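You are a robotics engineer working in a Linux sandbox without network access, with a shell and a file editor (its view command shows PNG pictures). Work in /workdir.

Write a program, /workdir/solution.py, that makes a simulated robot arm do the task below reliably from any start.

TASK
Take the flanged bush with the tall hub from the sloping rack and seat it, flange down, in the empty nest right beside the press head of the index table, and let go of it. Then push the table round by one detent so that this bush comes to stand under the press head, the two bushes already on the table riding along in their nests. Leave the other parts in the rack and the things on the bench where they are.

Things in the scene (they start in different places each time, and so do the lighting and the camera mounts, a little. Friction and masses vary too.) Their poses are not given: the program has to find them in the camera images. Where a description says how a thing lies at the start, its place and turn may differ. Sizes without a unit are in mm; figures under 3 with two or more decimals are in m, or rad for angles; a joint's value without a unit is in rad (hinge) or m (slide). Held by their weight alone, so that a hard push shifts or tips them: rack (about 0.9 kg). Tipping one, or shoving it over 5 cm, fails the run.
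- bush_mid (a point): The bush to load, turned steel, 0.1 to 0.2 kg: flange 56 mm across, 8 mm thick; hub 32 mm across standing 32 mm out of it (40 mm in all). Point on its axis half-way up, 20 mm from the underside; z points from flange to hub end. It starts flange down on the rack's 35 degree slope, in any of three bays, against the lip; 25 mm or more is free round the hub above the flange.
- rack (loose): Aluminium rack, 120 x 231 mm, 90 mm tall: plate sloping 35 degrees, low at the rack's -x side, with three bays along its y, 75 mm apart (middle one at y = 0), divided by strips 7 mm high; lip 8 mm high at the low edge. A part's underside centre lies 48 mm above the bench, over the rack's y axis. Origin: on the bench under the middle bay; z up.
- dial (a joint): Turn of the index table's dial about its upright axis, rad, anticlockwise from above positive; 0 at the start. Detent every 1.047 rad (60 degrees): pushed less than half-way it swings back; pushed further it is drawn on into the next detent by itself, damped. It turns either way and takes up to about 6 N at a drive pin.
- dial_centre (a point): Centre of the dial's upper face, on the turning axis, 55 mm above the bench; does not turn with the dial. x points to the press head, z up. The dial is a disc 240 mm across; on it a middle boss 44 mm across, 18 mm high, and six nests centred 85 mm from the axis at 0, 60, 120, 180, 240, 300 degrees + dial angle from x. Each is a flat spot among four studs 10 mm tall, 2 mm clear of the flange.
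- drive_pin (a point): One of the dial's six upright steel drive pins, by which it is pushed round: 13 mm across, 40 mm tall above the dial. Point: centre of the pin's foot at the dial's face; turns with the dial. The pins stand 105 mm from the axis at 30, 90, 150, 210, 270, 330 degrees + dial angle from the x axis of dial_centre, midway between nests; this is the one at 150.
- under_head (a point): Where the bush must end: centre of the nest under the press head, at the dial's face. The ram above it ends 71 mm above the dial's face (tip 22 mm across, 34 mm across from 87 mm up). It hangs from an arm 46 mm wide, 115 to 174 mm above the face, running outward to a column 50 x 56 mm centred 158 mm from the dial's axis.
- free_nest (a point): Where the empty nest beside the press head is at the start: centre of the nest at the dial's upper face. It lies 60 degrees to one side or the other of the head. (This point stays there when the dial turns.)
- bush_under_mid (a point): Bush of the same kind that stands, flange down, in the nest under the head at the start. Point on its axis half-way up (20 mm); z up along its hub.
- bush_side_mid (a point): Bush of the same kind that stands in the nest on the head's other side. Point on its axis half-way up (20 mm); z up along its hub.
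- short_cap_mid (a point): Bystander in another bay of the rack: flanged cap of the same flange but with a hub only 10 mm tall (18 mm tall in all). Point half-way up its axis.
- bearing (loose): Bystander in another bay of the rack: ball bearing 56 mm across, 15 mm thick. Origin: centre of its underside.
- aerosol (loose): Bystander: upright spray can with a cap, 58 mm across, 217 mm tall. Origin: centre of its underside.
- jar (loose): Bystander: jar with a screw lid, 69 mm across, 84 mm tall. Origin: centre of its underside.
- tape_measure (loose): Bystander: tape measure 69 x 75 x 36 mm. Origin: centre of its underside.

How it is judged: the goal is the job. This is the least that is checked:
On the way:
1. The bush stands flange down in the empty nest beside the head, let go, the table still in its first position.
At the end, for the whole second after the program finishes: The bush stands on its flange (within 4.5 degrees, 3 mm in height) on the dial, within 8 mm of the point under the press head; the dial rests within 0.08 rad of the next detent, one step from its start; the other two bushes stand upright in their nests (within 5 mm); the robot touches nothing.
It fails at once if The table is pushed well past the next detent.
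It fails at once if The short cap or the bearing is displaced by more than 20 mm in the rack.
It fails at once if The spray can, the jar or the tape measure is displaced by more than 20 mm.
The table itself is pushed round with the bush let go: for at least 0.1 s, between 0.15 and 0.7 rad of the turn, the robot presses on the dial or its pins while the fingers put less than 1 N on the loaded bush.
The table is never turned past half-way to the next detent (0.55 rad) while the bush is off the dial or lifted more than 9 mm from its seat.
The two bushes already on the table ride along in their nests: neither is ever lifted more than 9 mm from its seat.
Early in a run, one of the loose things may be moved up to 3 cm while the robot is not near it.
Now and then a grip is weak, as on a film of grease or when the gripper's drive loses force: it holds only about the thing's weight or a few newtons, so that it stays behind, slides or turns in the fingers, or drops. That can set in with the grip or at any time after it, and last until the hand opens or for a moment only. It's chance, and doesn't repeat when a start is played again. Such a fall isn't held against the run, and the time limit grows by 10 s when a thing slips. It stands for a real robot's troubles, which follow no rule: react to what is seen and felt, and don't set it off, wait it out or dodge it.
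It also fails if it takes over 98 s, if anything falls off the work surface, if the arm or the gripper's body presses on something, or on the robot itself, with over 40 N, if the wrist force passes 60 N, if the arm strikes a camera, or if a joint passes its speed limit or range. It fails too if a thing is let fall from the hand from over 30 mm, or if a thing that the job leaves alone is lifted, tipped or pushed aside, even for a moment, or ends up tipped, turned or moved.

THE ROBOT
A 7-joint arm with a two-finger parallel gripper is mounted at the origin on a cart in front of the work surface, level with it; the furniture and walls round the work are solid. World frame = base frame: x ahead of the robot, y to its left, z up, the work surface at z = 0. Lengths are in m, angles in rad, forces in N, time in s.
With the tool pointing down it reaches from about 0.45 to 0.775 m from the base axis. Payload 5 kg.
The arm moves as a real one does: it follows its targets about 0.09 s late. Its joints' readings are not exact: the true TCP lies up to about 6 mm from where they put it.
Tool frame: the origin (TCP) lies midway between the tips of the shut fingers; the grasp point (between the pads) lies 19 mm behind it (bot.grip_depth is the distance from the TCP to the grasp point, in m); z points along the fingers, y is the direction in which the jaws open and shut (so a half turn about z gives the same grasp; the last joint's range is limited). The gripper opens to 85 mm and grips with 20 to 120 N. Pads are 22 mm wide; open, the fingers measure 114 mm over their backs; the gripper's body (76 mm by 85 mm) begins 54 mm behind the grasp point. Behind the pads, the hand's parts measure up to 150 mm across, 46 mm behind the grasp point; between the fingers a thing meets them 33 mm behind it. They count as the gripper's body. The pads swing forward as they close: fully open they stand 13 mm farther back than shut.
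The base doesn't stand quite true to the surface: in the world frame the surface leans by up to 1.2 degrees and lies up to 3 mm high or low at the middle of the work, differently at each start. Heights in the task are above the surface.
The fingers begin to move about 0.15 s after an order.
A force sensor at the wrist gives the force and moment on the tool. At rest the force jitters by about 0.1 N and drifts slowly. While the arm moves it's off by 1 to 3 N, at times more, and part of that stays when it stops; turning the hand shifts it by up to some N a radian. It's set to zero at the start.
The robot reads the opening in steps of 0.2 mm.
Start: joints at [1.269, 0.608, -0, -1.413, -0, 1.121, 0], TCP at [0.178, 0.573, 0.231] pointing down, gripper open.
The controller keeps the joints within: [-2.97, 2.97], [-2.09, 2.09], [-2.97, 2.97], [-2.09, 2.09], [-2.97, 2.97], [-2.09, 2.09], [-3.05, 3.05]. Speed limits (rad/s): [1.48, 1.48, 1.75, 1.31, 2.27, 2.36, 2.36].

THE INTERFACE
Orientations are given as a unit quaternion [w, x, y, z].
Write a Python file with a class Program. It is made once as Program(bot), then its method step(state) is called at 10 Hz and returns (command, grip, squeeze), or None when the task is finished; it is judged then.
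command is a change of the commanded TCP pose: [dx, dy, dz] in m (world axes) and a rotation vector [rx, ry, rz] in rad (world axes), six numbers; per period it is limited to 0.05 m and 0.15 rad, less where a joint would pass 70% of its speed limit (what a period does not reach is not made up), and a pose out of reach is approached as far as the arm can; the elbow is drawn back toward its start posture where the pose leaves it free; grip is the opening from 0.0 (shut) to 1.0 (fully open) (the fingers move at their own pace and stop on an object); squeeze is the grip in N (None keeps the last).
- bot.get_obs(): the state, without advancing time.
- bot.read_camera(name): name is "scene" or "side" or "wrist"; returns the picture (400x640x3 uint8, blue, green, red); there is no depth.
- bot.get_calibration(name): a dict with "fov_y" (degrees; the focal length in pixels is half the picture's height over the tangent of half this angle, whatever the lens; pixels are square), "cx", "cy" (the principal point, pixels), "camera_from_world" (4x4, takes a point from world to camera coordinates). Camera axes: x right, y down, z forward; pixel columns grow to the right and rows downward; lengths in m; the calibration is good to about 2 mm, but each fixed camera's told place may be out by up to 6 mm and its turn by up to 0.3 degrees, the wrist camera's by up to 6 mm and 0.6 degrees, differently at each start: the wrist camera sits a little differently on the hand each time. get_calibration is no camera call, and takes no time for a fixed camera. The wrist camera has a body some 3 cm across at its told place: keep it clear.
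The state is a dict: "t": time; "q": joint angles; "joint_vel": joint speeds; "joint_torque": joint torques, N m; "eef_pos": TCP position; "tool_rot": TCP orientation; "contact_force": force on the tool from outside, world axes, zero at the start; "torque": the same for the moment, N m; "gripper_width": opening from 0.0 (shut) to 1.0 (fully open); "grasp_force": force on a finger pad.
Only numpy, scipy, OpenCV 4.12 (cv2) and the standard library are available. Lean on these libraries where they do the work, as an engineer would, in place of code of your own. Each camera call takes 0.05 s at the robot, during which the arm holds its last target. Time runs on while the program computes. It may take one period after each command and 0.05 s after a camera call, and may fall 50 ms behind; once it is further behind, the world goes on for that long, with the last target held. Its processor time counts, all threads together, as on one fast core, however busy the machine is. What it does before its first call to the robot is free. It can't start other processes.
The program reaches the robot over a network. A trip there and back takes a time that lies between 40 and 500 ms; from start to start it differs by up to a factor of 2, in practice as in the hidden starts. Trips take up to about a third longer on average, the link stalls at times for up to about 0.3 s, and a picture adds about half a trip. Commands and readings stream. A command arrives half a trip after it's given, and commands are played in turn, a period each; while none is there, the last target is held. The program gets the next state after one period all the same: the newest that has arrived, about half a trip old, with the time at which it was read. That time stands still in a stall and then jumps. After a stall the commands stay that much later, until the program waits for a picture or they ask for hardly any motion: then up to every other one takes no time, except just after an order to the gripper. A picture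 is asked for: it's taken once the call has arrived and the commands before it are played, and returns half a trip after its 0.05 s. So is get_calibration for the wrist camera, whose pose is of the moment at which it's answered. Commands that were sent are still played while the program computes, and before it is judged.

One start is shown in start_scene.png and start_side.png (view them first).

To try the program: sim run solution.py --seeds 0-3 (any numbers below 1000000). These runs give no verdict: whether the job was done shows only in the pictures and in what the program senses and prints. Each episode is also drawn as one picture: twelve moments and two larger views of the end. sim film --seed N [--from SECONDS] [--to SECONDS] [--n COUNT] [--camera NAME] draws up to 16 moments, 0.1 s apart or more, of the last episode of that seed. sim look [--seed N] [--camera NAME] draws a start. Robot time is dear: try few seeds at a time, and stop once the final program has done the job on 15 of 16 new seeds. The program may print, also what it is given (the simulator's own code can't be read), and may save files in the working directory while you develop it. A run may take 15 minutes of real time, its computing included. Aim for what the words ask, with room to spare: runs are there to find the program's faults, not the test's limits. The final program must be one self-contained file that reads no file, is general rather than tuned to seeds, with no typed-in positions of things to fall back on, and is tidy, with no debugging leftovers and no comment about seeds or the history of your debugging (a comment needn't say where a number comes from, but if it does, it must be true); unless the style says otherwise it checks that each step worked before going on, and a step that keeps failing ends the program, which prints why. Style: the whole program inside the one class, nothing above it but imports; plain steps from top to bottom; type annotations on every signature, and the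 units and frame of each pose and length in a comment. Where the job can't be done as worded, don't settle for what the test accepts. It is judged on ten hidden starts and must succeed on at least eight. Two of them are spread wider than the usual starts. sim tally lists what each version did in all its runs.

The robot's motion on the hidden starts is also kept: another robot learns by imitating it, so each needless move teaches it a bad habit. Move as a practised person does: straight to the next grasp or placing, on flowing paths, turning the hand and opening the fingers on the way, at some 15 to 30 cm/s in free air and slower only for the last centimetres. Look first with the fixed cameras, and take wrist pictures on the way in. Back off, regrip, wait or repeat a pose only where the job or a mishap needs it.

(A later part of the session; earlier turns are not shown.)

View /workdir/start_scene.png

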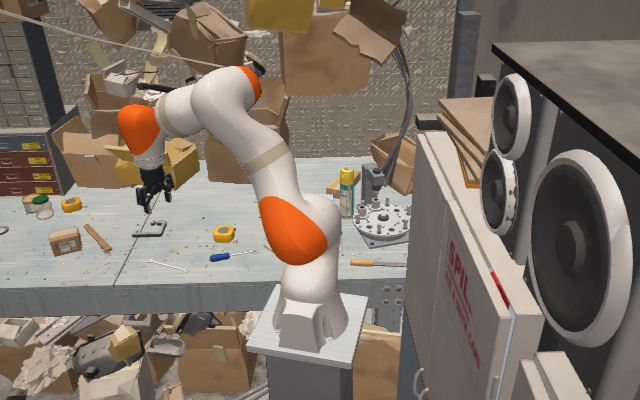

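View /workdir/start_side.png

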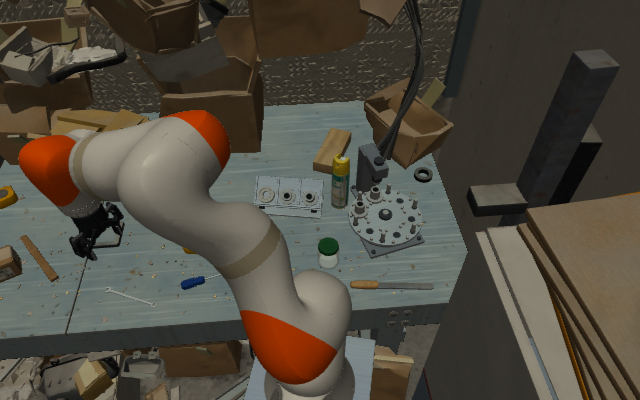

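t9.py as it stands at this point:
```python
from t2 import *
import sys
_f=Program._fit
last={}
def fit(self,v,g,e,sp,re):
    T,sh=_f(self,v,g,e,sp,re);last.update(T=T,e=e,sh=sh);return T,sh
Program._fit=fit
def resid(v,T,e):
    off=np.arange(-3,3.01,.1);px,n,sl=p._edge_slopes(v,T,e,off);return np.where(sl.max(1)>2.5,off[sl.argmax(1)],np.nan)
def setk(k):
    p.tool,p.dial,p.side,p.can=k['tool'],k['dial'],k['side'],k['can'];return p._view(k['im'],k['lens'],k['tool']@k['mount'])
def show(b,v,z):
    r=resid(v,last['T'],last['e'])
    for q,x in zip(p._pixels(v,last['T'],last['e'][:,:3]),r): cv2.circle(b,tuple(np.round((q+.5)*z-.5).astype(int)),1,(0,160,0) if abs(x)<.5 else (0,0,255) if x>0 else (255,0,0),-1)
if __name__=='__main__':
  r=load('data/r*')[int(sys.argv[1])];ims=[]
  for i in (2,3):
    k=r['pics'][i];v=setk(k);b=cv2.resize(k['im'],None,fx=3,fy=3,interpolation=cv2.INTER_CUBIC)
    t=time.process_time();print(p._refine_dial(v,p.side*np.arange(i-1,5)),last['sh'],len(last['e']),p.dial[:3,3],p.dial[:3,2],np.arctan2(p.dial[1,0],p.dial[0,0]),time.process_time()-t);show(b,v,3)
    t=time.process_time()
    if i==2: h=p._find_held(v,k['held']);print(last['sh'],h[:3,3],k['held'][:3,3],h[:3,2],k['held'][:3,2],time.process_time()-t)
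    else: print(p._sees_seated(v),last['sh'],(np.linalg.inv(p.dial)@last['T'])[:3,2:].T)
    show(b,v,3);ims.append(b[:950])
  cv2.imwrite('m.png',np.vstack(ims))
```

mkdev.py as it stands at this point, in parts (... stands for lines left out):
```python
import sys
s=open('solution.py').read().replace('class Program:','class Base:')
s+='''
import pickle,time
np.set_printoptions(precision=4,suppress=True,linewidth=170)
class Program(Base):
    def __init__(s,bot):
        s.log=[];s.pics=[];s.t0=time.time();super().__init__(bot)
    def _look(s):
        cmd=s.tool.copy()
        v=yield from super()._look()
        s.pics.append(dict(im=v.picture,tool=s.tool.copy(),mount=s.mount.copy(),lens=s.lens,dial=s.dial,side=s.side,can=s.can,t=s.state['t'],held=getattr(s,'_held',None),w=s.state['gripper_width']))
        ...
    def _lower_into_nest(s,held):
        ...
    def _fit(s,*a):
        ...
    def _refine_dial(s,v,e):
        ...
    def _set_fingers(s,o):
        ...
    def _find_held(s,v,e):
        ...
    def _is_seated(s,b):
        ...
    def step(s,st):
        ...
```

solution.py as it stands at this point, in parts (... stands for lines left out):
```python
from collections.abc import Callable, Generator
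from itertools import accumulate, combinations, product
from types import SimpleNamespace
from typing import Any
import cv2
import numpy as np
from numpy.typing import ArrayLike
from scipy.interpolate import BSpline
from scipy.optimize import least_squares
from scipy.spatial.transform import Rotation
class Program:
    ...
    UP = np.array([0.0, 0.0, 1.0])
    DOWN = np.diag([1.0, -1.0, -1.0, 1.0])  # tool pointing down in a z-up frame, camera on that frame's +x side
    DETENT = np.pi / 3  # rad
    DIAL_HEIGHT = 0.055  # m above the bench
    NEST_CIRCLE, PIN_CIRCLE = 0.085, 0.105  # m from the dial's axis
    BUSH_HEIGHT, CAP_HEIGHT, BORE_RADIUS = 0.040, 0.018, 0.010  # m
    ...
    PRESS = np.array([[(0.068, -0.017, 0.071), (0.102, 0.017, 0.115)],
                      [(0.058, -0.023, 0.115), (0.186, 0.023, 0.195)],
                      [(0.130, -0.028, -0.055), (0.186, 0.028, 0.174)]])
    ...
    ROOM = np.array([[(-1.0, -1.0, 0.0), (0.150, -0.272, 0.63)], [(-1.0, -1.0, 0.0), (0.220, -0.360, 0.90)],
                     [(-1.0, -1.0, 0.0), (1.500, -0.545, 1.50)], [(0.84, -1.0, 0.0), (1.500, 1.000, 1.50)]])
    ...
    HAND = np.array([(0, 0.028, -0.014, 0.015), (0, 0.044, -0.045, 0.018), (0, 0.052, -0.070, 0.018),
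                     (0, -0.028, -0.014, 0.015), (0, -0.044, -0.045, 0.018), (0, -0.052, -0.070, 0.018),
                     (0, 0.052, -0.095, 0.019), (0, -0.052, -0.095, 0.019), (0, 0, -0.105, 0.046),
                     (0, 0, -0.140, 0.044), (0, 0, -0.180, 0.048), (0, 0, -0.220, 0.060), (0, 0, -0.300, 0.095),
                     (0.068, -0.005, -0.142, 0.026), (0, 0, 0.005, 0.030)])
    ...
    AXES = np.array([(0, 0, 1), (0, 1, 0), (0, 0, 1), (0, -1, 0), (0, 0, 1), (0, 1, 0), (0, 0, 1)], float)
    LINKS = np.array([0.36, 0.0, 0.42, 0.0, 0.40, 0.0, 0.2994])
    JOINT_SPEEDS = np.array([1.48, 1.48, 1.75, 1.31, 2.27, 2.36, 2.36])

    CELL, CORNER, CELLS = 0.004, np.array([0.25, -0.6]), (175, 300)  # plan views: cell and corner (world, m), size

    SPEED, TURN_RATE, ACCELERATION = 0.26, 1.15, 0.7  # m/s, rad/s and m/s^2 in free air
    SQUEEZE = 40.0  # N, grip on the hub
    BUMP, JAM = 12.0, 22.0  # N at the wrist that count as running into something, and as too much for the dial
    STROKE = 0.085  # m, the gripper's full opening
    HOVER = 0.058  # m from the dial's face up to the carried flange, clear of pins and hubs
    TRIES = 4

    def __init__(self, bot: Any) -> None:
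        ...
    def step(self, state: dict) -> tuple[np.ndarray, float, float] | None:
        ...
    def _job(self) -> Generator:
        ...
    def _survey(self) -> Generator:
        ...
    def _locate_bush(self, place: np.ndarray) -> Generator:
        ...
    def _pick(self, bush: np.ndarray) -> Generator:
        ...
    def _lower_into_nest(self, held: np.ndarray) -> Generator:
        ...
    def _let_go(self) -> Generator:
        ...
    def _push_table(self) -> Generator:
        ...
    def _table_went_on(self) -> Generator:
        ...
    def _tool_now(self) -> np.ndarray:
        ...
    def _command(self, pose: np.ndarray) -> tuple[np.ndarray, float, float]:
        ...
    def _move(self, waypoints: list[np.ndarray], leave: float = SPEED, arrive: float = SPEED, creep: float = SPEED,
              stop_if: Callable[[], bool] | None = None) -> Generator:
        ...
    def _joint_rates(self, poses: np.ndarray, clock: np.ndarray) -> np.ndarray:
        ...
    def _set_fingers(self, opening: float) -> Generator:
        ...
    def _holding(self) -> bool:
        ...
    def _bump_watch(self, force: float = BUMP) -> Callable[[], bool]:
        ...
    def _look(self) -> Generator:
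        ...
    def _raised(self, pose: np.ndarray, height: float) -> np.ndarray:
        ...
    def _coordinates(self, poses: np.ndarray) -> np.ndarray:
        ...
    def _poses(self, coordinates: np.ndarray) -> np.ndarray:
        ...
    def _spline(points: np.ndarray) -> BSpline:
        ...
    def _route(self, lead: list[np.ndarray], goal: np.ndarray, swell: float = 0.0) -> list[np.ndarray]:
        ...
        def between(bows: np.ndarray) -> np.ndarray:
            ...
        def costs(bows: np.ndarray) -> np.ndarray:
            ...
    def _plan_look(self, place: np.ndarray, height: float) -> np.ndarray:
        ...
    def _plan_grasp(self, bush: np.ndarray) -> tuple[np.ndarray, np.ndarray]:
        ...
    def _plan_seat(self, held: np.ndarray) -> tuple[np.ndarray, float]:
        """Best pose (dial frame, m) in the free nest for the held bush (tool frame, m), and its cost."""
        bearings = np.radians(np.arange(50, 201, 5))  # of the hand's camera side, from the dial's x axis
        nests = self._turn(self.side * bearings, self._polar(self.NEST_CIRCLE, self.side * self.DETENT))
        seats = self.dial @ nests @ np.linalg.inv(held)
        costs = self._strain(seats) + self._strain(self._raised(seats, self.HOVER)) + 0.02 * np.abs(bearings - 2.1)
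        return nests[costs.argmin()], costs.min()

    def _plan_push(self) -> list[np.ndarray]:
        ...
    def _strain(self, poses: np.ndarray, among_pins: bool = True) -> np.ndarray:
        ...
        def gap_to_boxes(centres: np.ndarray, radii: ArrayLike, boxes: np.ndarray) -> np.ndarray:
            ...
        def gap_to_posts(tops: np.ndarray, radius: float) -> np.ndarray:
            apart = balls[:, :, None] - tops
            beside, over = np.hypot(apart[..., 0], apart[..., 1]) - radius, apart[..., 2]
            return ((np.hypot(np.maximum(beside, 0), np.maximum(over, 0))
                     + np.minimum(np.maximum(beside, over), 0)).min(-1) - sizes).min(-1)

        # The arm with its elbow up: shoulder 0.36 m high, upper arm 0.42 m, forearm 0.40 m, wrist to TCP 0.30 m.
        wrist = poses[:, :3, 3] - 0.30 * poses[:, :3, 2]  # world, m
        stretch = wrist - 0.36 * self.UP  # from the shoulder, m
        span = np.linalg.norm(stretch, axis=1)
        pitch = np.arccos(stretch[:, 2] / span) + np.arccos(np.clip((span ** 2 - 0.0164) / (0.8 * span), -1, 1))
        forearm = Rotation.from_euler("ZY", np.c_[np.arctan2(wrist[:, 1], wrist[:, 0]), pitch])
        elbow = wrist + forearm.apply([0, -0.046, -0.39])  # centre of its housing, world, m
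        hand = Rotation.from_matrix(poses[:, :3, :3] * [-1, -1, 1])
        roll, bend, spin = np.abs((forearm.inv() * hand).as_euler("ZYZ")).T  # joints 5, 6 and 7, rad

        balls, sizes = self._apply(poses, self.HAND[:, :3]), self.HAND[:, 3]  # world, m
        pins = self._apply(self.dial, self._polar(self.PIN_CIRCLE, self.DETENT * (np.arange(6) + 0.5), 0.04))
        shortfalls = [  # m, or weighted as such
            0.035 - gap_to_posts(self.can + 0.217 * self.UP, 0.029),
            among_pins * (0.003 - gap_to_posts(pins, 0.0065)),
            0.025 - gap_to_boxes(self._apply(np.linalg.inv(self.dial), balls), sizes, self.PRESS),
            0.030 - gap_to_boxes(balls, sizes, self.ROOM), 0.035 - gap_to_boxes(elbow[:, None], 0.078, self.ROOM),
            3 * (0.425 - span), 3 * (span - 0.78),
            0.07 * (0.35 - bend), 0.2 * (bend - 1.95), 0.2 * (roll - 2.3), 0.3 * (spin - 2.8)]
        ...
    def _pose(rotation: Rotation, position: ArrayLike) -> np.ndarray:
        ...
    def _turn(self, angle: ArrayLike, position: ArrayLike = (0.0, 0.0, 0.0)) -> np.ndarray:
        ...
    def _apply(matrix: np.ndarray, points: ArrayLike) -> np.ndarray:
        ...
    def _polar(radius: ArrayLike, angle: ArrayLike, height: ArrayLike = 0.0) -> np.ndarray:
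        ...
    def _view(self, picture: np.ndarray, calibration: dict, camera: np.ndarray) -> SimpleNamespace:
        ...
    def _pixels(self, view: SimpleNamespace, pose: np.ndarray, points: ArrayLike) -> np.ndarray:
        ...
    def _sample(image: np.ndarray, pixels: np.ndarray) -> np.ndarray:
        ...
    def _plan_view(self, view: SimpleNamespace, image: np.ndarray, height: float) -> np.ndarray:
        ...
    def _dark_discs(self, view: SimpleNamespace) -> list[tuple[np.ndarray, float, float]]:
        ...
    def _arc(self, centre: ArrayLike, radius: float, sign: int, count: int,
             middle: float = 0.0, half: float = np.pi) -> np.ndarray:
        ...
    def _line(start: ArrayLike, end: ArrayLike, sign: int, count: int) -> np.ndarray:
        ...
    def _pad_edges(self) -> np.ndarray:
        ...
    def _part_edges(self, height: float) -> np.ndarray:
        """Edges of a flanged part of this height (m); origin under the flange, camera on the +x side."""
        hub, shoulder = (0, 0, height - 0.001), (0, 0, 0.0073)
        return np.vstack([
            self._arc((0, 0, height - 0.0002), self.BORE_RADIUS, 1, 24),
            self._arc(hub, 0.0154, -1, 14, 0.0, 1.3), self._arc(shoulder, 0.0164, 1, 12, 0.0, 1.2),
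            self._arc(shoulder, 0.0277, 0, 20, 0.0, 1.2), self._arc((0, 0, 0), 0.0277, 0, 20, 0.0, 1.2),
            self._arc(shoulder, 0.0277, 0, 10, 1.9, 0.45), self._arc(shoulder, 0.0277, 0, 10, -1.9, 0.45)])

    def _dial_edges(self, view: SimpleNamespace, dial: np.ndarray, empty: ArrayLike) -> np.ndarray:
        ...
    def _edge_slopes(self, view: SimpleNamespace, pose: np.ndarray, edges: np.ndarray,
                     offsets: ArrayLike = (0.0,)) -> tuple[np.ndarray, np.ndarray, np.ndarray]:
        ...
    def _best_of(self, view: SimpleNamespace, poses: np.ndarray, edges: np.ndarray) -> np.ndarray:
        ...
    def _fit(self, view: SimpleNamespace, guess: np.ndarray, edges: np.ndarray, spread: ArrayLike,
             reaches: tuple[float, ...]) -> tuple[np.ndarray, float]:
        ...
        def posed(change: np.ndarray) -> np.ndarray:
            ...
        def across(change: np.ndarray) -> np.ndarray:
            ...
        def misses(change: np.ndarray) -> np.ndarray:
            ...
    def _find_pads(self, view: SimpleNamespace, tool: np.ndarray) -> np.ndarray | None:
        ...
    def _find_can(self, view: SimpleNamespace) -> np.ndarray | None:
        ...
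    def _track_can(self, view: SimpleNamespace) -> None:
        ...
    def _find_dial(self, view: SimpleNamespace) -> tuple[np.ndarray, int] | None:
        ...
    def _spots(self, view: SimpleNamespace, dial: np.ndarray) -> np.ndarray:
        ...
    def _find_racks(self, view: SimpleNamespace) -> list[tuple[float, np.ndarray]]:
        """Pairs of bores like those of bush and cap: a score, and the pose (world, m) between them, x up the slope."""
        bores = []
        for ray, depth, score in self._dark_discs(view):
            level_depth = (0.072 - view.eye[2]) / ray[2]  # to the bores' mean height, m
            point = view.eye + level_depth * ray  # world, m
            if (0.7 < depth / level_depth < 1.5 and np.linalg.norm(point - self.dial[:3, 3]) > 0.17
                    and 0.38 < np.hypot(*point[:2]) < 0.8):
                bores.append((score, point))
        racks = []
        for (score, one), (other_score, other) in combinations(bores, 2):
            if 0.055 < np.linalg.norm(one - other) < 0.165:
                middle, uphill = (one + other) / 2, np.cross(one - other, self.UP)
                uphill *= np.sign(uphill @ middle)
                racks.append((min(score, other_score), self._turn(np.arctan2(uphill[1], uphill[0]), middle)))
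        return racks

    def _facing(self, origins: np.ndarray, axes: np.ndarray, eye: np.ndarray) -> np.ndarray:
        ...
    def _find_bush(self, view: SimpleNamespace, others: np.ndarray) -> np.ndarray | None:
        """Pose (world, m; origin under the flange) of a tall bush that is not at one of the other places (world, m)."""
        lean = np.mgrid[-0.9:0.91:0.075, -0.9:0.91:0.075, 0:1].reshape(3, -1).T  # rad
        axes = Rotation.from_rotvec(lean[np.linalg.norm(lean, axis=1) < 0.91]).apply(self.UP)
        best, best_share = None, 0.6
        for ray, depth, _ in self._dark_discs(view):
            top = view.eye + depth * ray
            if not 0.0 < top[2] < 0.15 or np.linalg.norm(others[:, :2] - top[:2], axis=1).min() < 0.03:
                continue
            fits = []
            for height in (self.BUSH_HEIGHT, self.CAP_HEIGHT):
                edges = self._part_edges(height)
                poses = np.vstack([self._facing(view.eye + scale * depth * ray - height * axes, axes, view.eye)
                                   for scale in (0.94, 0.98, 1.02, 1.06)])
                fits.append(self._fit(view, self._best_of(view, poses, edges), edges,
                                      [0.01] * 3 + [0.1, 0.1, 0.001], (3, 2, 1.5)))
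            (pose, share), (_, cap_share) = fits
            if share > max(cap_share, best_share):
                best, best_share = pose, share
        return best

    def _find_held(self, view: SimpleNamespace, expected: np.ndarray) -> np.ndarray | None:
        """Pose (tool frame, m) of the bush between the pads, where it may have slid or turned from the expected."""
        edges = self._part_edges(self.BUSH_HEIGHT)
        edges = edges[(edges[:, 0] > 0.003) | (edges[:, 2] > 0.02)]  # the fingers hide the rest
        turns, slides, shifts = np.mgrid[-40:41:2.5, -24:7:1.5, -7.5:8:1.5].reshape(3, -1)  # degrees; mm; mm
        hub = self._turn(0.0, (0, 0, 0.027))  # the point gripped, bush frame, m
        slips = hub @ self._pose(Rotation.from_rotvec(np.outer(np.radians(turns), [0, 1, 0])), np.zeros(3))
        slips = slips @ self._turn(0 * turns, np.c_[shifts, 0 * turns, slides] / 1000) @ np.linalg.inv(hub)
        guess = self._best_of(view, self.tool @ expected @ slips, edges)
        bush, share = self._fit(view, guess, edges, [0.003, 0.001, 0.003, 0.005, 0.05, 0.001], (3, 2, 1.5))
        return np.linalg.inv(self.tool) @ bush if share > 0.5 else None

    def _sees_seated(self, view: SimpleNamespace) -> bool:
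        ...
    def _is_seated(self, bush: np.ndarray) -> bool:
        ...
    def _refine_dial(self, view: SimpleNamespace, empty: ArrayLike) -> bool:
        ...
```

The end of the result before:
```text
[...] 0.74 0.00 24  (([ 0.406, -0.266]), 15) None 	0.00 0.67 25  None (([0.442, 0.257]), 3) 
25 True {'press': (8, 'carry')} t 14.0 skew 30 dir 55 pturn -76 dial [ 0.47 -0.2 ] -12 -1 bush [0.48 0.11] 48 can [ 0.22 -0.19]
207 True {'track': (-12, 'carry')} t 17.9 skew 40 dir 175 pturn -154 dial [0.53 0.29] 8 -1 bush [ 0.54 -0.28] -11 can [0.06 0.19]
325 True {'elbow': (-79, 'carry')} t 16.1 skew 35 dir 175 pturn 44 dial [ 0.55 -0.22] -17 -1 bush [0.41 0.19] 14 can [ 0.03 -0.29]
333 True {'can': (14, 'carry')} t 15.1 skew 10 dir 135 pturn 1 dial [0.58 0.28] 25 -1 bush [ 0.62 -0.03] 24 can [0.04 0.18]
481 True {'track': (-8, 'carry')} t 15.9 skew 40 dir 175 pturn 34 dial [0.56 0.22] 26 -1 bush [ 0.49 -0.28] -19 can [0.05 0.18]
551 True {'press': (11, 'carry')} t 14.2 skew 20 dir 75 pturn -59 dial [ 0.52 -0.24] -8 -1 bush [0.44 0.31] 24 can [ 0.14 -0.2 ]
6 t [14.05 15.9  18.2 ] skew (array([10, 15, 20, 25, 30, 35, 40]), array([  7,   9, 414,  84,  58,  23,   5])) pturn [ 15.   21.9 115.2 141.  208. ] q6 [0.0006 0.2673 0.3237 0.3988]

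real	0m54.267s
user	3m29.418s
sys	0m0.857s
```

```bash
cd /workdir; sed -i 's/0.07 \* (0.35 - bend)/0.12 * (0.35 - bend)/; s/np.arange(50, 201, 5)/np.arange(50, 171, 5)/; s/            if (0.7 < depth \/ level_depth < 1.5 and np/            if (score > 0.36 and 0.7 < depth \/ level_depth < 1.5 and np/' solution.py; OMP_NUM_THREADS=1 python3 kin.py 600; python3 mkdev.py; sim run dev.py --seeds 5,7,9,12 | grep -v -e drawn -e printed
```

```text
25 True {'press': (8, 'carry')} t 14.0 skew 30 dir 55 pturn -76 dial [ 0.47 -0.2 ] -12 -1 bush [0.48 0.11] 48 can [ 0.22 -0.19]
98 True {'track': (-7, 'push')} t 16.8 skew 40 dir 135 pturn 150 dial [0.57 0.19] -13 -1 bush [ 0.41 -0.25] -12 can [0.11 0.18]
112 True {'track': (-30, 'push')} t 19.6 skew 35 dir 170 pturn -167 dial [0.56 0.2 ] -11 -1 bush [ 0.44 -0.14] -17 can [0.11 0.14]
251 True {'can': (10, 'carry')} t 17.5 skew 25 dir 170 pturn -168 dial [0.59 0.2 ] -10 -1 bush [ 0.55 -0.22] -22 can [0.08 0.16]
325 True {'elbow': (-37, 'carry')} t 14.9 skew 35 dir 170 pturn 38 dial [ 0.55 -0.22] -17 -1 bush [0.41 0.19] 14 can [ 0.03 -0.29]
333 True {'can': (14, 'carry')} t 15.1 skew 10 dir 135 pturn 1 dial [0.58 0.28] 25 -1 bush [ 0.62 -0.03] 24 can [0.04 0.18]
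6 t [14.  15.9 19.6] skew (array([10, 15, 20, 25, 30, 35, 40, 45]), array([  6,  10, 407,  87,  59,  25,   4,   2])) pturn [ 15.   21.  110.2 141.  203. ] q6 [0.0022 0.2798 0.3381 0.4023]
seed 5: ran (22.3 s, 1.28 s of it while the program computed)
  peaks (forces smoothed over 0.04 s; joint_speed as a share of its limit): {'wrist_N': 7.26, 'joint_speed': 0.55}
    /workdir/data/r1799219743.00214.pkl
    look 0 t 3.5 trackerr 0.0 0.0 q [ 0.74  0.12 -0.35 -1.99  0.07  0.71 -0.06]
    look 1 t 6.3 trackerr 0.1 0.0 q [-0.12  0.77 -0.29 -1.31  0.23  1.1  -0.53]
      bush 0.46 [ 0.6367 -0.2228  0.0448] tilt 35.2 miss [  67.4 -494.   -13.3] False
      skew 20.0 cost 0.0 dir -120.0 w 30.6 gf 39 F [-1.2 -0.2  4.5] q [-0.37  0.85 -0.04 -1.53  0.3   0.54 -0.72]
    look 2 t 11.5 trackerr 0.1 0.0 q [ 0.46  0.63 -0.16 -1.73  0.61  0.61  1.91]
      held change 0.99 [ 0.8 -0.1 -0.1] [-0.1  0.3  0. ]
      dial True 0.95 [0.9 1.1 1. ] [ 1.  -0.  -0.1]
      max|F| before release 2.6
    look 3 t 14.5 trackerr 0.2 0.0 q [ 0.3   0.65  0.04 -1.73  0.44  0.56  2.03]
      bush 0.96 [0.5449 0.2679 0.0608] tilt 0.3 miss [-0.4 -0.2 -0.1] True
    look 4 t 20.8 trackerr 0.1 0.0 q [ 0.32  0.54  0.27 -1.63 -0.14  0.98 -0.49]
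      dial True 0.84 [-0.6 -2.2 -0.2] [-0.3 -0.2  0.4]
    Done: the table has carried the bush under the press head.
seed 7: ran (22.61 s, 1.41 s of it while the program computed)
  peaks (forces smoothed over 0.04 s; joint_speed as a share of its limit): {'wrist_N': 10.9, 'joint_speed': 0.49}
    /workdir/data/r1799219743.01217.pkl
    look 0 t 3.5 trackerr 0.0 0.0 q [ 0.74  0.12 -0.34 -1.99  0.07  0.71 -0.06]
    look 1 t 6.2 trackerr 0.0 0.0 q [ 0.12  0.5  -0.44 -1.8   0.26  0.9  -0.26]
      bush 0.99 [ 0.5077 -0.0817  0.0482] tilt 35.2 miss [ -61. -300.  -11.] False
      skew 25.0 cost 0.0 dir -120.0 w 30.6 gf 39 F [-4.  -0.2  9.8] q [-0.01  0.63 -0.19 -1.99  0.35  0.37 -0.36]
    look 2 t 11.8 trackerr 0.1 0.0 q [ 0.35  0.66 -0.19 -1.72  0.81  0.59  1.73]
      held change 0.99 [ 0.9  0.  -0.4] [0.  0.3 0. ]
      dial True 0.93 [2.4 3.  3.5] [ 1.4 -0.5 -0. ]
      max|F| before release 4.1
    look 3 t 14.8 trackerr 0.1 0.0 q [ 0.15  0.66  0.07 -1.72  0.61  0.5   1.86]
      bush 0.96 [0.5909 0.2165 0.0627] tilt 0.2 miss [-0.3  0.1  0.3] True
    look 4 t 21.1 trackerr 0.1 0.0 q [ 0.24  0.57  0.24 -1.57 -0.13  0.99 -0.5 ]
      dial True 0.84 [-1.  -3.3 -0.9] [-1.1 -0.   0.4]
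    Done: the table has carried the bush under the press head.
seed 9: ran (23.56 s, 1.11 s of it while the program computed)
  peaks (forces smoothed over 0.04 s; joint_speed as a share of its limit): {'wrist_N': 8.0, 'joint_speed': 0.54}
    /workdir/data/r1799219743.02800.pkl
    look 0 t 3.7 trackerr 0.0 0.0 q [ 0.71  0.12 -0.31 -1.99  0.07  0.71 -0.06]
    look 1 t 6.6 trackerr 0.1 0.0 q [-0.08  0.5  -0.37 -1.79  0.22  0.9  -0.83]
      bush 0.93 [ 0.4756 -0.1482  0.0537] tilt 34.5 miss [ -28.4 -411.4   -2. ] False
      skew 20.0 cost 0.0 dir -120.0 w 30.6 gf 39 F [-3.4 -1.   7.3] q [-0.4   0.61 -0.05 -2.01  0.62  0.43 -1.12]
    look 2 t 12.3 trackerr 0.1 0.0 q [ 0.57  0.64 -0.29 -1.76  0.71  0.58  1.98]
      held change 0.97 [-1.   0.  -0.3] [ 0.1 -0.1  0. ]
      dial True 0.95 [-1.2  0.2  1. ] [-0.4  0.8 -0.1]
      max|F| before release 2.3
    look 3 t 15.5 trackerr 0.1 0.0 q [ 0.38  0.63 -0.04 -1.76  0.46  0.52  2.18]
      bush 0.95 [0.5423 0.2583 0.0569] tilt 0.4 miss [-0.7 -0.5  0.1] True
    look 4 t 22.0 trackerr 0.1 0.0 q [ 0.37  0.57  0.23 -1.59 -0.14  1.02 -0.34]
      dial True 0.84 [ 0.8 -0.5  0.7] [-0.  -0.5  0.4]
    Done: the table has carried the bush under the press head.
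seed 12: ran (24.42 s, 1.21 s of it while the program computed)
  peaks (forces smoothed over 0.04 s; joint_speed as a share of its limit): {'wrist_N': 10.12, 'joint_speed': 0.44}
    /workdir/data/r1799219743.15087.pkl
    look 0 t 3.8 trackerr 0.0 0.0 q [ 0.7   0.14 -0.31 -1.93  0.06  0.9  -0.05]
    look 1 t 6.3 trackerr 0.0 0.0 q [ 0.19  0.41 -0.46 -1.94  0.24  0.84 -0.17]
      bush 0.29 [ 0.4623 -0.0549  0.0518] tilt 35.5 miss [-355.7  -93.2   -5.6] False
      skew 35.0 cost 0.001 dir 120.0 w 30.6 gf 39 F [-3.1  0.4  9.2] q [ 0.1   0.62 -0.26 -1.99  0.29  0.55 -0.14]
    look 2 t 12.9 trackerr 0.1 0.0 q [ 0.84  0.62 -0.21 -1.91 -1.11  0.26 -1.47]
      held change 0.93 [ 0.3 -0.1 -0.2] [-0.  -0.3 -0. ]
      dial True 0.93 [-0.1 -2.1  2. ] [-1.1 -0.1 -0.1]
      max|F| before release 2.3
    look 3 t 16.4 trackerr 0.1 0.0 q [ 1.04  0.68 -0.46 -1.91 -0.84  0.14 -1.65]
      bush 0.93 [0.5392 0.3039 0.0569] tilt 0.5 miss [-0.3  0.1 -0.5] True
    look 4 t 22.8 trackerr 0.0 0.0 q [ 0.59  0.58 -0.22 -1.57  0.12  0.99  0.31]
      dial True 0.88 [1.  1.5 0.2] [ 0.5  0.1 -0.1]
    Done: the table has carried the bush under the press head.
4 run
```

```bash
cd /workdir; sed -i 's/SQUEEZE = 40.0  # N, grip on the hub/SQUEEZE = 24.0  # N; light, so that the hub slides in the pads if the flange lands early/' solution.py; python3 mkdev.py
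mk(){ sed 's/^class Program(Base)/class Dev(Base)/' dev.py > $1; cat >> $1; }
mk fa.py <<'E'
class Program(Dev):
    n=0
    def _find_held(s,v,e):
        r=super()._find_held(v,e);s.n+=1
        return r@s._turn(0.,(0,0,.007)) if s.n==1 else r
E
mk fb.py <<'E'
class Program(Dev):
    n=0
    def _lower_into_nest(s,held):
        s.n+=1
        if s.n>1: return (yield from super()._lower_into_nest(held))
        b=(s.tool@held)[:3,3];m=(b+s.dial[:3,3])/2+(b-s.dial[:3,3])*-.04
        T=s._turn(s._coordinates(s.tool)[5],(m[0]-.03,m[1],.014))@np.linalg.inv(held)
        yield from s._move([s._raised(s.tool,.12),s._raised(T,.14),s._raised(T,.06),T],leave=.08,arrive=.05)
        yield from s._set_fingers(.058)
        yield from s._move([s._raised(T,.08),s._turn(0.,(0.02,-.04,.12))@T])
        s.opening=0;s.trouble_at=s.tool
        for _ in range(8): yield s._command(s.tool)
        return False
E
mk fc.py <<'E'
class Program(Dev):
    n=0
    def _find_held(s,v,e):
        r=super()._find_held(v,e);s.n+=1
        return r@s._turn(0.,(.007,.006,-.012)) if s.n==1 else r
E
(sim run fa.py --seeds 2; sim run fb.py --seeds 3; sim run fc.py --seeds 6) | grep -v -e printed
```

```text
seed 2: ran (20.56 s, 1.13 s of it while the program computed)
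  peaks (forces smoothed over 0.04 s; joint_speed as a share of its limit): {'wrist_N': 53.83, 'joint_speed': 0.54}
    /workdir/data/r1799219796.96412.pkl
    look 0 t 3.6 trackerr 0.0 0.0 q [ 0.72  0.15 -0.33 -1.93  0.06  0.9  -0.06]
    look 1 t 5.9 trackerr 0.0 0.0 q [ 0.75  0.76 -0.16 -1.29  0.13  1.09  0.33]
      bush 0.44 [0.5226 0.426  0.056 ] tilt 34.9 miss [-41.8 495.9  -1.6] False
      skew 20.0 cost 0.0 dir 120.0 w 31.0 gf 24 F [-1.3 -0.8  3.3] q [ 0.9   0.86 -0.21 -1.5  -0.01  0.58  0.65]
    look 2 t 11.4 trackerr 0.1 0.0 q [ 0.    0.66  0.03 -1.68 -0.52  0.67 -1.75]
      held change 0.98 [-0.7  0.1 -0.4] [ 0.3 -0.   0. ]
      dial True 0.92 [ -5.2 -10.8  -2.5] [ 0.6 -0.4 -0.1]
      max|F| before release 47.8
    look 3 t 14.7 trackerr 0.1 0.0 q [ 0.08  0.67 -0.11 -1.71 -0.38  0.58 -1.86]
      bush 0.97 [ 0.5967 -0.0765  0.056 ] tilt 0.1 miss [-0.1  0.2  0.4] True
    look 4 t 19.0 trackerr 0.0 0.0 q [-0.21  0.51  0.02 -1.68  0.01  0.95 -2.33]
      dial True 0.97 [-0.7  0.4  0.8] [-0.1  0.1 -0.4]
    Done: the table has carried the bush under the press head.
seed 2 drawn, picture: /workdir/pics/film_48_2.png
1 run
seed 3: ran (31.31 s, 1.77 s of it while the program computed)
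  peaks (forces smoothed over 0.04 s; joint_speed as a share of its limit): {'wrist_N': 26.58, 'joint_speed': 0.56}
    /workdir/data/r1799219818.11987.pkl
    look 0 t 3.9 trackerr 0.0 0.0 q [ 0.72  0.12 -0.32 -1.99  0.07  0.71 -0.06]
    look 1 t 7.1 trackerr 0.0 0.0 q [-0.21  0.62 -0.41 -1.6   0.28  0.98 -0.48]
      bush 0.54 [ 0.5153 -0.2312  0.0461] tilt 36.1 miss [-105.1 -520.1   -7.2] False
      max|F| before release 4.1
    look 2 t 15.6 trackerr 0.0 0.0 q [-0.03  0.5  -0.03 -1.75  0.02  0.9   0.28]
      bush 0.33 [ 0.4921  0.0145 -0.0092] tilt 1.1 miss [-105.1 -273.4  -62.9] False
      skew 20.0 cost 0.0 dir 120.0 w 31.2 gf 38 F [-0.3  1.  26.1] q [-0.07  0.94  0.05 -1.55  0.09  0.98  0.22]
    look 3 t 22.0 trackerr 0.1 0.0 q [ 0.52  0.84  0.19 -1.36 -0.58  1.04 -1.22]
      held change 0.96 [ 3.6 -0.   8.3] [-0.1 -0.3 -0. ]
      dial True 0.93 [ 2.4 -1.5  3.4] [-0.2 -1.1  0. ]
      max|F| before release 2.9
    look 4 t 25.3 trackerr 0.1 0.0 q [ 0.66  0.85 -0.05 -1.37 -0.41  0.95 -1.31]
      bush 0.99 [0.5745 0.2961 0.0581] tilt 0.2 miss [ 1.3  0.7 -0.2] True
    look 5 t 29.7 trackerr 0.0 0.0 q [ 0.5   0.57  0.01 -1.57 -0.02  0.98 -1.64]
      dial True 0.97 [-1.7 -1.4 -0.5] [-0.3 -0.  -0.2]
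    Done: the table has carried the bush under the press head.
seed 3 drawn, picture: /workdir/pics/film_49_3.png
1 run
seed 6: ran (29.52 s, 1.88 s of it while the program computed)
  peaks (forces smoothed over 0.04 s; joint_speed as a share of its limit): {'wrist_N': 8.94, 'joint_speed': 0.57}
    /workdir/data/r1799219846.79823.pkl
    look 0 t 3.4 trackerr 0.0 0.0 q [ 0.71  0.14 -0.32 -1.93  0.06  0.9  -0.06]
    look 1 t 5.7 trackerr 0.1 0.0 q [ 0.63  0.88 -0.16 -1.08  0.13  1.19  0.19]
      bush 0.53 [0.5803 0.396  0.0557] tilt 33.9 miss [112.5 587.2  -1.4] False
      skew 20.0 cost 0.0 dir -120.0 w 31.0 gf 25 F [-0.8 -0.7  3.2] q [ 0.71  0.88 -0.11 -1.43  0.03  0.6   0.27]
    look 2 t 11.6 trackerr 0.1 0.0 q [-0.38  0.83 -0.18 -1.37  0.54  1.09  1.1 ]
      held change 0.98 [-0.6  0.  -1.1] [ 0.1 -0.1  0. ]
      dial True 0.94 [-9.6 -0.2  5.2] [ 0.6  0.4 -0. ]
      max|F| before release 3.5
    look 3 t 14.5 trackerr 0.1 0.0 q [-0.51  0.79  0.03 -1.4   0.38  1.06  1.2 ]
      bush 0.9 [ 0.5782 -0.1946  0.0653] tilt 10.5 miss [-1.3  9.9  4.6] False
    The bush is not seen seated in the nest.
    look 4 t 15.9 trackerr 0.0 0.0 q [-0.31  0.72 -0.11 -1.37  0.08  1.06  1.44]
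      dial True 0.98 [-1.  -0.1 -0.4] [-0.  -0.   0.1]
      bush 0.98 [ 0.5779 -0.1967  0.0675] tilt 10.0 miss [-1.2  8.   7.1] False
      skew 20.0 cost 0.0 dir -120.0 w 30.8 gf 27 F [-1.  -0.9  2.1] q [-0.68  0.96  0.19 -1.32  0.39  1.09  1.07]
    look 5 t 20.9 trackerr 0.1 0.0 q [-0.6   0.81  0.15 -1.38  0.28  1.04  1.25]
      held change 0.99 [-1.4 -0.  -2. ] [ 0.   0.8 -0. ]
      dial True 0.95 [ 0.5 -0.2 -0.1] [-0.1  0.2  0.1]
      max|F| before release 2.0
    look 6 t 23.9 trackerr 0.1 0.0 q [-0.59  0.82  0.16 -1.38  0.25  1.03  1.27]
      bush 0.95 [ 0.581  -0.204   0.0602] tilt 0.1 miss [-0.2  0.3  0. ] True
    look 7 t 28.0 trackerr 0.0 0.0 q [-0.41  0.54  0.04 -1.61 -0.02  1.    1.48]
      dial True 0.99 [-0.6  1.1  0.1] [ 0.3 -0.2  0.1]
    Done: the table has carried the bush under the press head.
seed 6 drawn, picture: /workdir/pics/film_50_6.png
1 run
```

```bash
cd /workdir; cat > t14.py <<'E'
from t9 import *
r=pickle.load(open('data/r1799219818.11987.pkl','rb'));k=r['pics'][2];v=setk(k)
B=p._find_bush(v,np.zeros((1,3)));print(B[:3,3],v.eye,k['dial'][:3,2:].T)
e=p._part_edges(.04);T=p._facing(B[:3,3],B[:3,2],v.eye)
for dz in (0,.004,.008,.012):
    g=T.copy();g[:3,3]+=(v.eye-g[:3,3])/(v.eye-g[:3,3])[2]*dz
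    X,sh=p._fit(v,g,e,[.01]*3+[.1,.1,.001],(3,2,1.5));print(dz,X[:3,3],sh)
X,sh=p._fit(v,T,e,[.01]*3+[.1,.1,.001],(1.5,))
print(resid(v,X,e).round(1))
b=cv2.resize(k['im'],None,fx=10,fy=10,interpolation=cv2.INTER_CUBIC);show(b,v,10)
c=(p._pixels(v,B,(0,0,.02))[0]*10).astype(int);cv2.imwrite('m.png',b[c[1]-400:c[1]+400,c[0]-400:c[0]+400])
E
python3 t14.py
```

View /workdir/m.png

```text
[0.5876 0.1508 0.0573] [ 0.5788 -0.0437  0.3204] [[-0.0025 -0.002   1.    ]
 [ 0.5353  0.2192  0.0542]]
0 [0.5876 0.1509 0.0573] 0.9727272727272728
0.004 [0.5876 0.1509 0.0572] 0.9727272727272728
0.008 [0.5876 0.1509 0.0573] 0.9727272727272728
0.012 [0.5876 0.1508 0.0573] 0.9727272727272728
[ 0.3 -0.3 -0.2  0.4 -0.1  0.1  0.1 -0.3  0.2  0.4  0.5 -0.1  0.1 -0.1 -0.3  0.3 -0.2  0.   0.  -0.3  0.2  0.4 -0.4  0.  -0.1  0.2 -0.2  0.1  0.  -0.2  0.1
 -0.4  0.   0.2  0.1  0.5 -0.6  0.   0.3  0.2  0.2 -0.1  0.2 -0.1  0.1 -0.1  0.3  0.2 -0.2 -0.1  1.9  1.8  2.6  2.9  3.   0.5 -0.4  0.1  0.1  0.4  0.2  0.
  0.   0.   3.   2.7  2.8  2.3  2.2  1.6  0.1  0.2 -0.4 -0.5 -0.3  0.3  0.4 -0.1 -1.3  0.1  0.  -0.1  0.2  0.   0.1  0.2 -0.5  0.   0.1  0.5  0.5  0.3  0.4
 -0.4 -0.5  0.3 -0.1 -0.5 -0.4  0.4  0.   0.1 -0.5  0.1 -0.1 -0.1  3.   2.   2.   2.4]
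```

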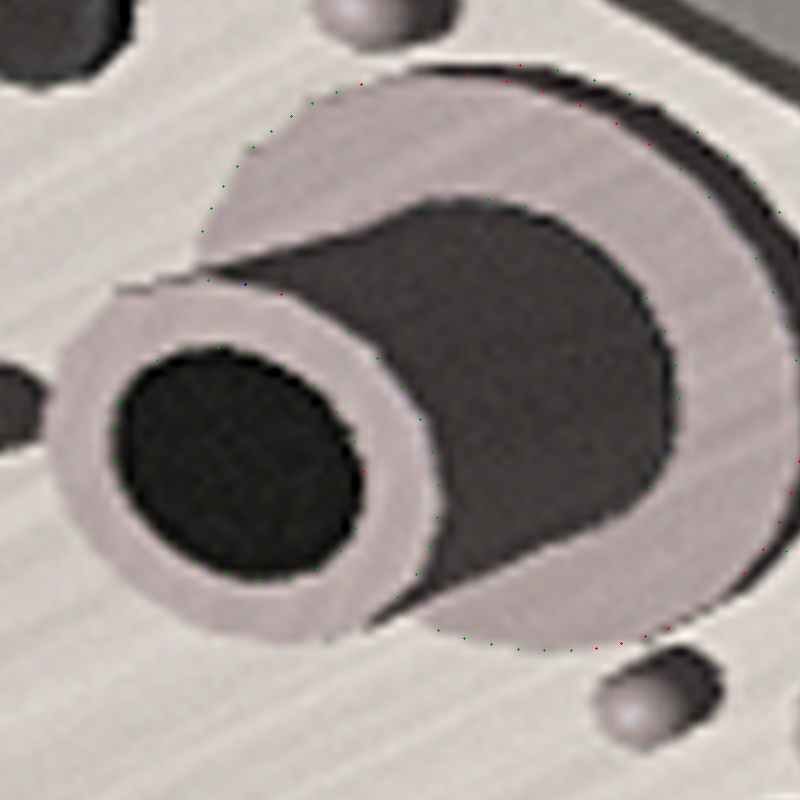

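```bash
cd /workdir; sed -i 's/np.zeros((1,3)))/p._apply(p.dial,p._polar(.085,np.array([0,-p.side*np.pi\/3]))))/' t14.py; python3 t14.py
```

View /workdir/m.png

```text
[ 0.4921  0.0145 -0.0092] [ 0.5788 -0.0437  0.3204] [[-0.0025 -0.002   1.    ]
 [ 0.5353  0.2192  0.0542]]
0 [ 0.492   0.0145 -0.0092] 0.8818181818181818
0.004 [ 0.4921  0.0145 -0.0091] 0.8727272727272727
0.008 [ 0.4927  0.0142 -0.0081] 0.8454545454545455
0.012 [ 0.493   0.014  -0.0072] 0.8818181818181818
[ 0.5  0.7  0.6  0.1  0.4  0.4  0.1  0.3  0.2  0.  -0.5 -0.4  0.2 -0.5  0.2 -0.1 -0.1 -0.1  0.6 -0.1  0.1  0.3  0.3  0.4 -0.6  0.2  0.4  0.2  0.   0.2  0.3
  0.2  0.3 -0.1  0.   0.2 -0.1 -0.1  0.7  0.2  0.5  0.6  0.1  0.3  0.7  0.7  0.4  0.5  0.1  0.  -0.4  0.   0.2  0.1  0.3  0.2  0.2  0.6  0.4  0.   0.5  0.4
  0.6  0.1  0.   0.1  1.9  0.3  0.2 -0.3 -0.3 -0.4 -0.6 -1.  -0.7 -0.9 -0.9 -0.7 -0.7 -1.4 -0.9 -1.  -0.9 -1.3 -0.9 -0.4 -0.9 -0.5 -0.6 -0.5 -0.4  0.2  0.1
  0.1  nan  1.8  0.1  0.1  0.1  0.1 -0.1  0.   0.   0.3  0.2  0.2 -0.6 -0.3  0.2 -0.1]
```

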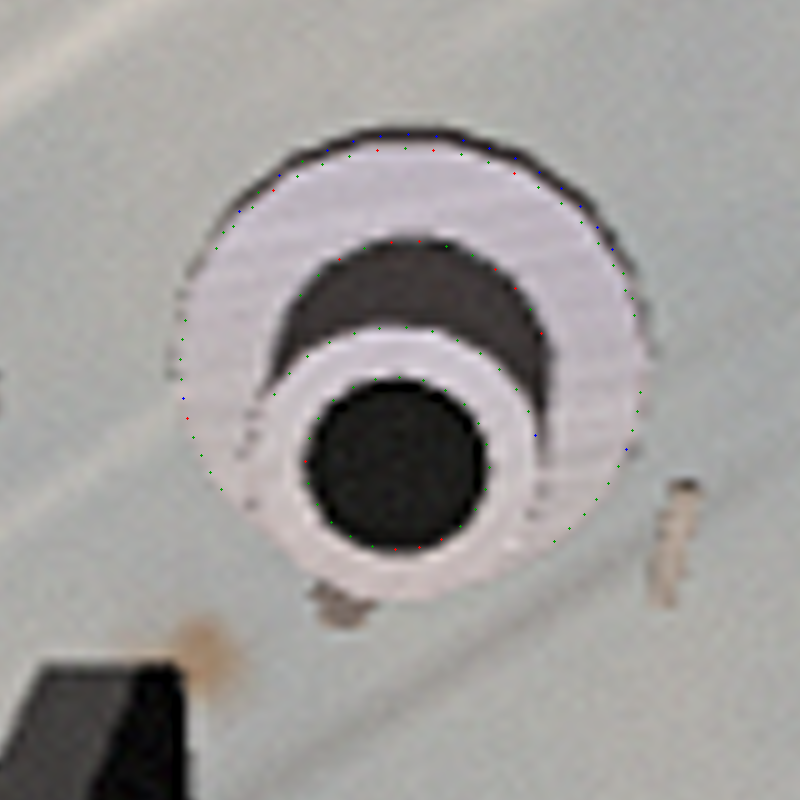

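```bash
cd /workdir; python3 - <<'E'
s=open('solution.py').read()
def rep(a,b):
    global s
    assert s.count(a)==1,a
    s=s.replace(a,b)
rep("self._arc((0, 0, 0), 0.0277, 0, 20","self._arc((0, 0, 0), 0.0277, 1, 20")
rep("SQUEEZE = 24.0","SQUEEZE = 20.0")
rep("            if share > max(cap_share, best_share):","            if share > max(cap_share, best_share) and np.linalg.norm(others - pose[:3, 3], axis=1).min() > 0.03:")
open('solution.py','w').write(s)
E
python3 t14.py | head -3; cat > t15.py <<'E'
from t9 import *
new=Program._part_edges
def old(s,h):
    e=new(s,h);e[70:90,6]=0;return e
for r in load('data/r*')[1:]:
    if len(r['pics'])<4: continue
    k=r['pics'][1];v=setk(k);out=[]
    for f in (old,new):
        Program._part_edges=f;B=p._find_bush(v,p._apply(p.dial,p._polar(.085,np.array([0,-p.side*np.pi/3]))))
        e=f(p,.04);out.append((B[:3,3],p._fit(v,B,e,[.01]*3+[.1,.1,.001],(1.5,))[1],np.degrees(np.arccos(B[2,2]))))
    k=r['pics'][2];v=setk(k);h=p._find_held(v,k['held']) if k['held'] is not None and k['w']<.5 else None
    print(((out[1][0]-out[0][0])*1e3).round(1),round(out[0][1],2),round(out[1][1],2),round(out[1][2],1),h is not None and round(last['sh'],2))
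E
python3 t15.py
```

```text
[ 0.4937  0.0136 -0.0056] [ 0.5788 -0.0437  0.3204] [[-0.0025 -0.002   1.    ]
 [ 0.5353  0.2192  0.0542]]
0 [ 0.4937  0.0136 -0.0058] 0.9454545454545454
[0. 0. 0.] 0.99 0.99 36.0 0.96
[0. 0. 0.] 0.95 0.95 33.7 0.91
[0. 0. 0.] 0.92 0.92 35.0 0.96
[0. 0. 0.] 0.98 0.98 35.3 0.96
[0. 0. 0.] 0.97 0.97 33.8 0.98
[0. 0. 0.] 0.99 0.99 35.0 0.94
[0. 0. 0.] 0.97 0.97 34.6 0.94
[0. 0. 0.] 0.9 0.9 34.4 False
[0. 0. 0.] 0.92 0.92 34.6 0.94
[0.7 0.2 1.5] 0.79 0.7 34.7 0.92
[0. 0. 0.] 0.98 0.98 35.6 False
[0. 0. 0.] 1.0 1.0 35.2 0.96
[0. 0. 0.] 0.98 0.98 35.2 0.96
[0. 0. 0.] 0.92 0.92 34.4 0.96
[0. 0. 0.] 1.0 1.0 35.6 0.93
[0. 0. 0.] 0.91 0.91 35.1 0.94
[0. 0. 0.] 0.96 0.96 36.2 False
[0. 0. 0.] 0.98 0.98 34.0 0.97
```

```bash
cd /workdir; cat > t16.py <<'E'
from t9 import *
RR=[r for r in load('data/r*')[1:] if len(r['pics'])>=4];o=[]
for r in (RR[9],RR[7]):
    k=r['pics'][1];v=setk(k);B=p._find_bush(v,p._apply(p.dial,p._polar(.085,np.array([0,-p.side*np.pi/3]))))
    X,sh=p._fit(v,B,p._part_edges(.04),[.01]*3+[.1,.1,.001],(1.5,))
    b=cv2.resize(k['im'],None,fx=8,fy=8,interpolation=cv2.INTER_CUBIC);show(b,v,8)
    c=(p._pixels(v,B,(0,0,.02))[0]*8).astype(int);o.append(b[c[1]-400:c[1]+400,c[0]-400:c[0]+400])
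cv2.imwrite('m.png',np.hstack(o))
E
python3 t16.py
```

View /workdir/m.png

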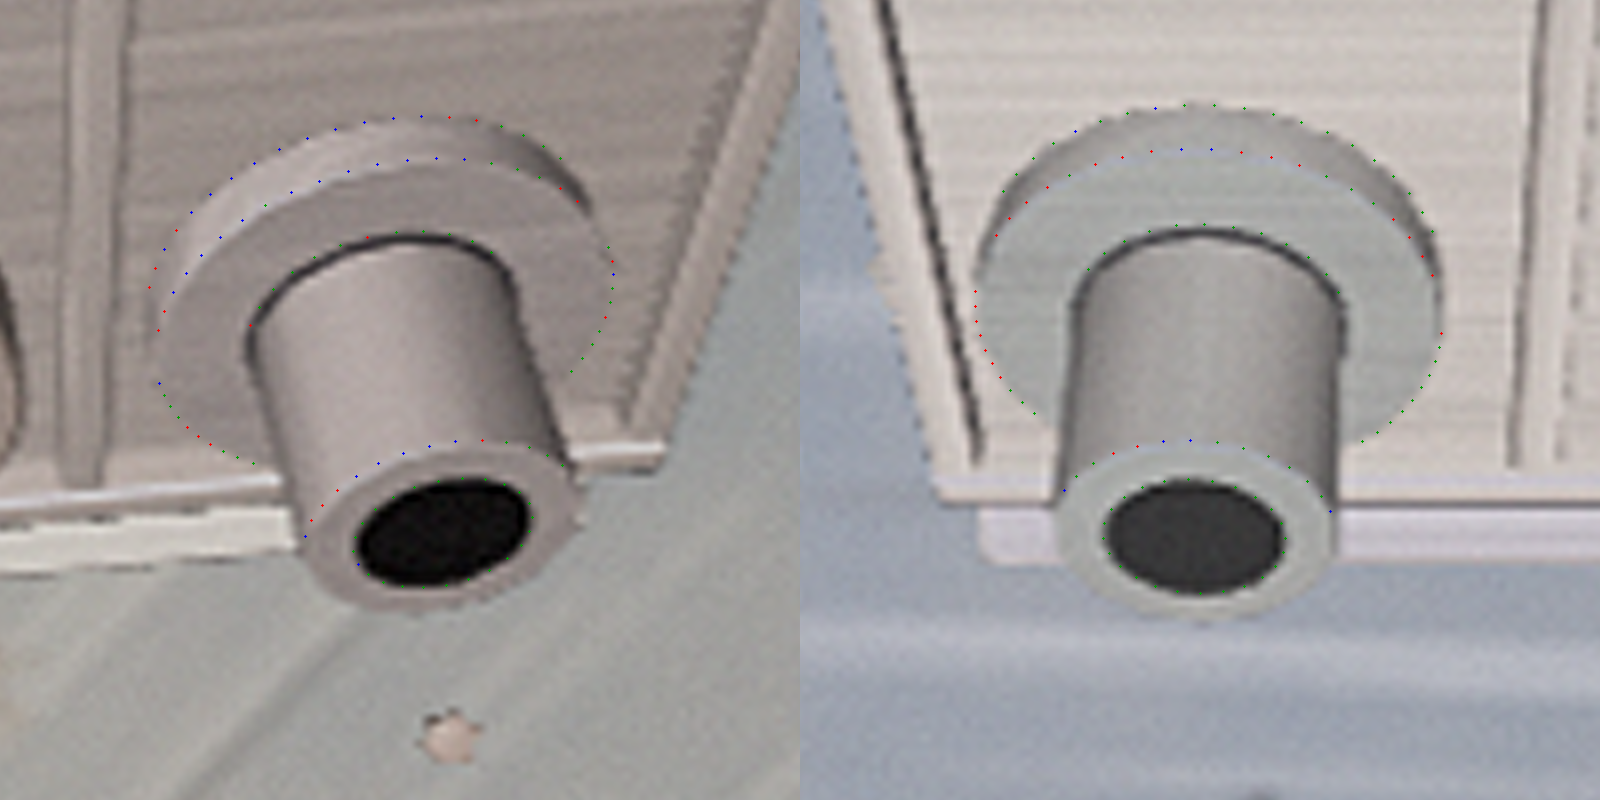

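```bash
cd /workdir; python3 - <<'E'
s=open('solution.py').read()
def rep(a,b):
    global s
    assert s.count(a)==1,a
    s=s.replace(a,b)
rep("self._arc((0, 0, 0), 0.0277, 1, 20","self._arc((0, 0, 0), 0.0277, 0, 20")
rep("self._arc(hub, 0.0154, -1, 14","self._arc(hub, 0.0154, 0, 14")
rep("self._arc(shoulder, 0.0277, 0, 10, -1.9, 0.45)])","self._arc(shoulder, 0.0277, 0, 10, -1.9, 0.45),\n            *(self._line((0.001, y, 0.011), (0.001, y, height - 0.003), 0, 8) for y in (-0.016, 0.016))])")
rep("(edges[:, 2] > 0.02)","(edges[:, 2] > 0.038)")
rep('''                best, best_share = pose, share
        return best
''','''                best, best_share = pose, share
        if best is not None:  # depth is the least sure from straight above, but the bush cannot lie under the bench
            sunk = max(0.0, -self._apply(np.linalg.inv(self.dial), best[:3, 3])[0, 2] - self.DIAL_HEIGHT)  # m
            best[:3, 3] += sunk * (view.eye - best[:3, 3]) / (view.eye - best[:3, 3])[2]
        return best
''')
open('solution.py','w').write(s)
E
python3 t14.py | head -1; cat > t15.py <<'E'
from t9 import *
S=[]
def fit(self,*a):
    T,sh=_f(self,*a);S.append(round(float(sh),2));last.update(T=T,sh=sh);return T,sh
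from t9 import _f
Program._fit=fit
for r in load('data/r*')[1:]:
    if len(r['pics'])<4: continue
    k=r['pics'][1];v=setk(k);S.clear();t=time.process_time()
    B=p._find_bush(v,p._apply(p.dial,p._polar(.085,np.array([0,-p.side*np.pi/3]))));t=time.process_time()-t;s=list(S)
    k=r['pics'][2];v=setk(k);o=''
    if k['held'] is not None and k['w']<.5:
        h=p._find_held(v,k['held']);o=S[-1];v=setk(r['pics'][3]);o=o,p._sees_seated(v),S[-1],((np.linalg.inv(p.dial)@last['T'])[:3,3]*1e3).round(1)
    print(s,round(t,2),np.degrees(np.arccos(B[2,2])).round(1),o)
E
python3 t15.py
```

```text
[ 0.4943  0.0131 -0.0013] [ 0.5788 -0.0437  0.3204] [[-0.0025 -0.002   1.    ]
[0.49, 0.98, 0.98, 0.59] 0.25 36.0 (0.96, True, 0.94, array([41.5, 73.9,  0.4]))
[0.51, 0.91, 0.94, 0.4, 0.24, 0.18, 0.3, 0.25] 0.45 33.9 (0.91, True, 0.95, array([41.9, 74.1, -0.2]))
[0.9, 0.52, 0.48, 0.92] 0.23 34.9 (1.0, True, 0.96, array([41.4, 74.9,  0.6]))
[0.25, 0.29, 0.98, 0.53, 0.55, 0.98] 0.35 35.2 (0.99, True, 0.97, array([ 42.2, -73.4,   0.1]))
[0.98, 0.48, 0.48, 0.93] 0.22 33.8 (0.99, True, 0.94, array([ 42.3, -73.3,  -0.2]))
[0.54, 0.98, 0.99, 0.41] 0.23 35.0 (0.98, True, 0.96, array([ 42. , -73.8,  -0. ]))
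[0.49, 0.89, 0.98, 0.48] 0.22 34.6 (0.99, True, 0.91, array([ 41.9, -73.1,  -0.7]))
[0.9, 0.55, 0.51, 0.91] 0.22 34.4 
[0.47, 0.9, 0.91, 0.56] 0.22 34.7 (0.98, True, 0.97, array([ 42.1, -73.7,  -0. ]))
[0.87, 0.49, 0.48, 0.95] 0.23 35.0 (0.98, True, 0.94, array([42.2, 73.9,  0.3]))
[0.52, 0.96, 0.98, 0.55, 0.49, 0.24] 0.33 35.6 
[0.5, 0.93, 1.0, 0.44] 0.25 35.2 (0.99, True, 0.96, array([ 42. , -73.8,  -0.1]))
[0.27, 0.26, 0.22, 0.29, 0.98, 0.51, 0.52, 0.98] 0.47 35.1 (0.99, True, 0.97, array([ 42.2, -73.5,   0.3]))
[0.91, 0.56, 0.52, 0.91] 0.22 34.4 (0.97, True, 0.98, array([ 41.8, -74.1,   0.1]))
[0.48, 0.94, 1.0, 0.57, 0.22, 0.26] 0.33 35.6 (0.93, True, 0.94, array([42.2, 73.7, -0.5]))
[0.5, 0.91, 0.87, 0.52] 0.22 35.1 (0.98, True, 0.97, array([42.4, 73.9,  0.5]))
[0.4, 0.94, 0.97, 0.59] 0.23 36.2 
[0.46, 0.94, 0.97, 0.52] 0.23 33.9 (0.98, False, 0.87, array([ 41.1, -63.7,   4.7]))
```

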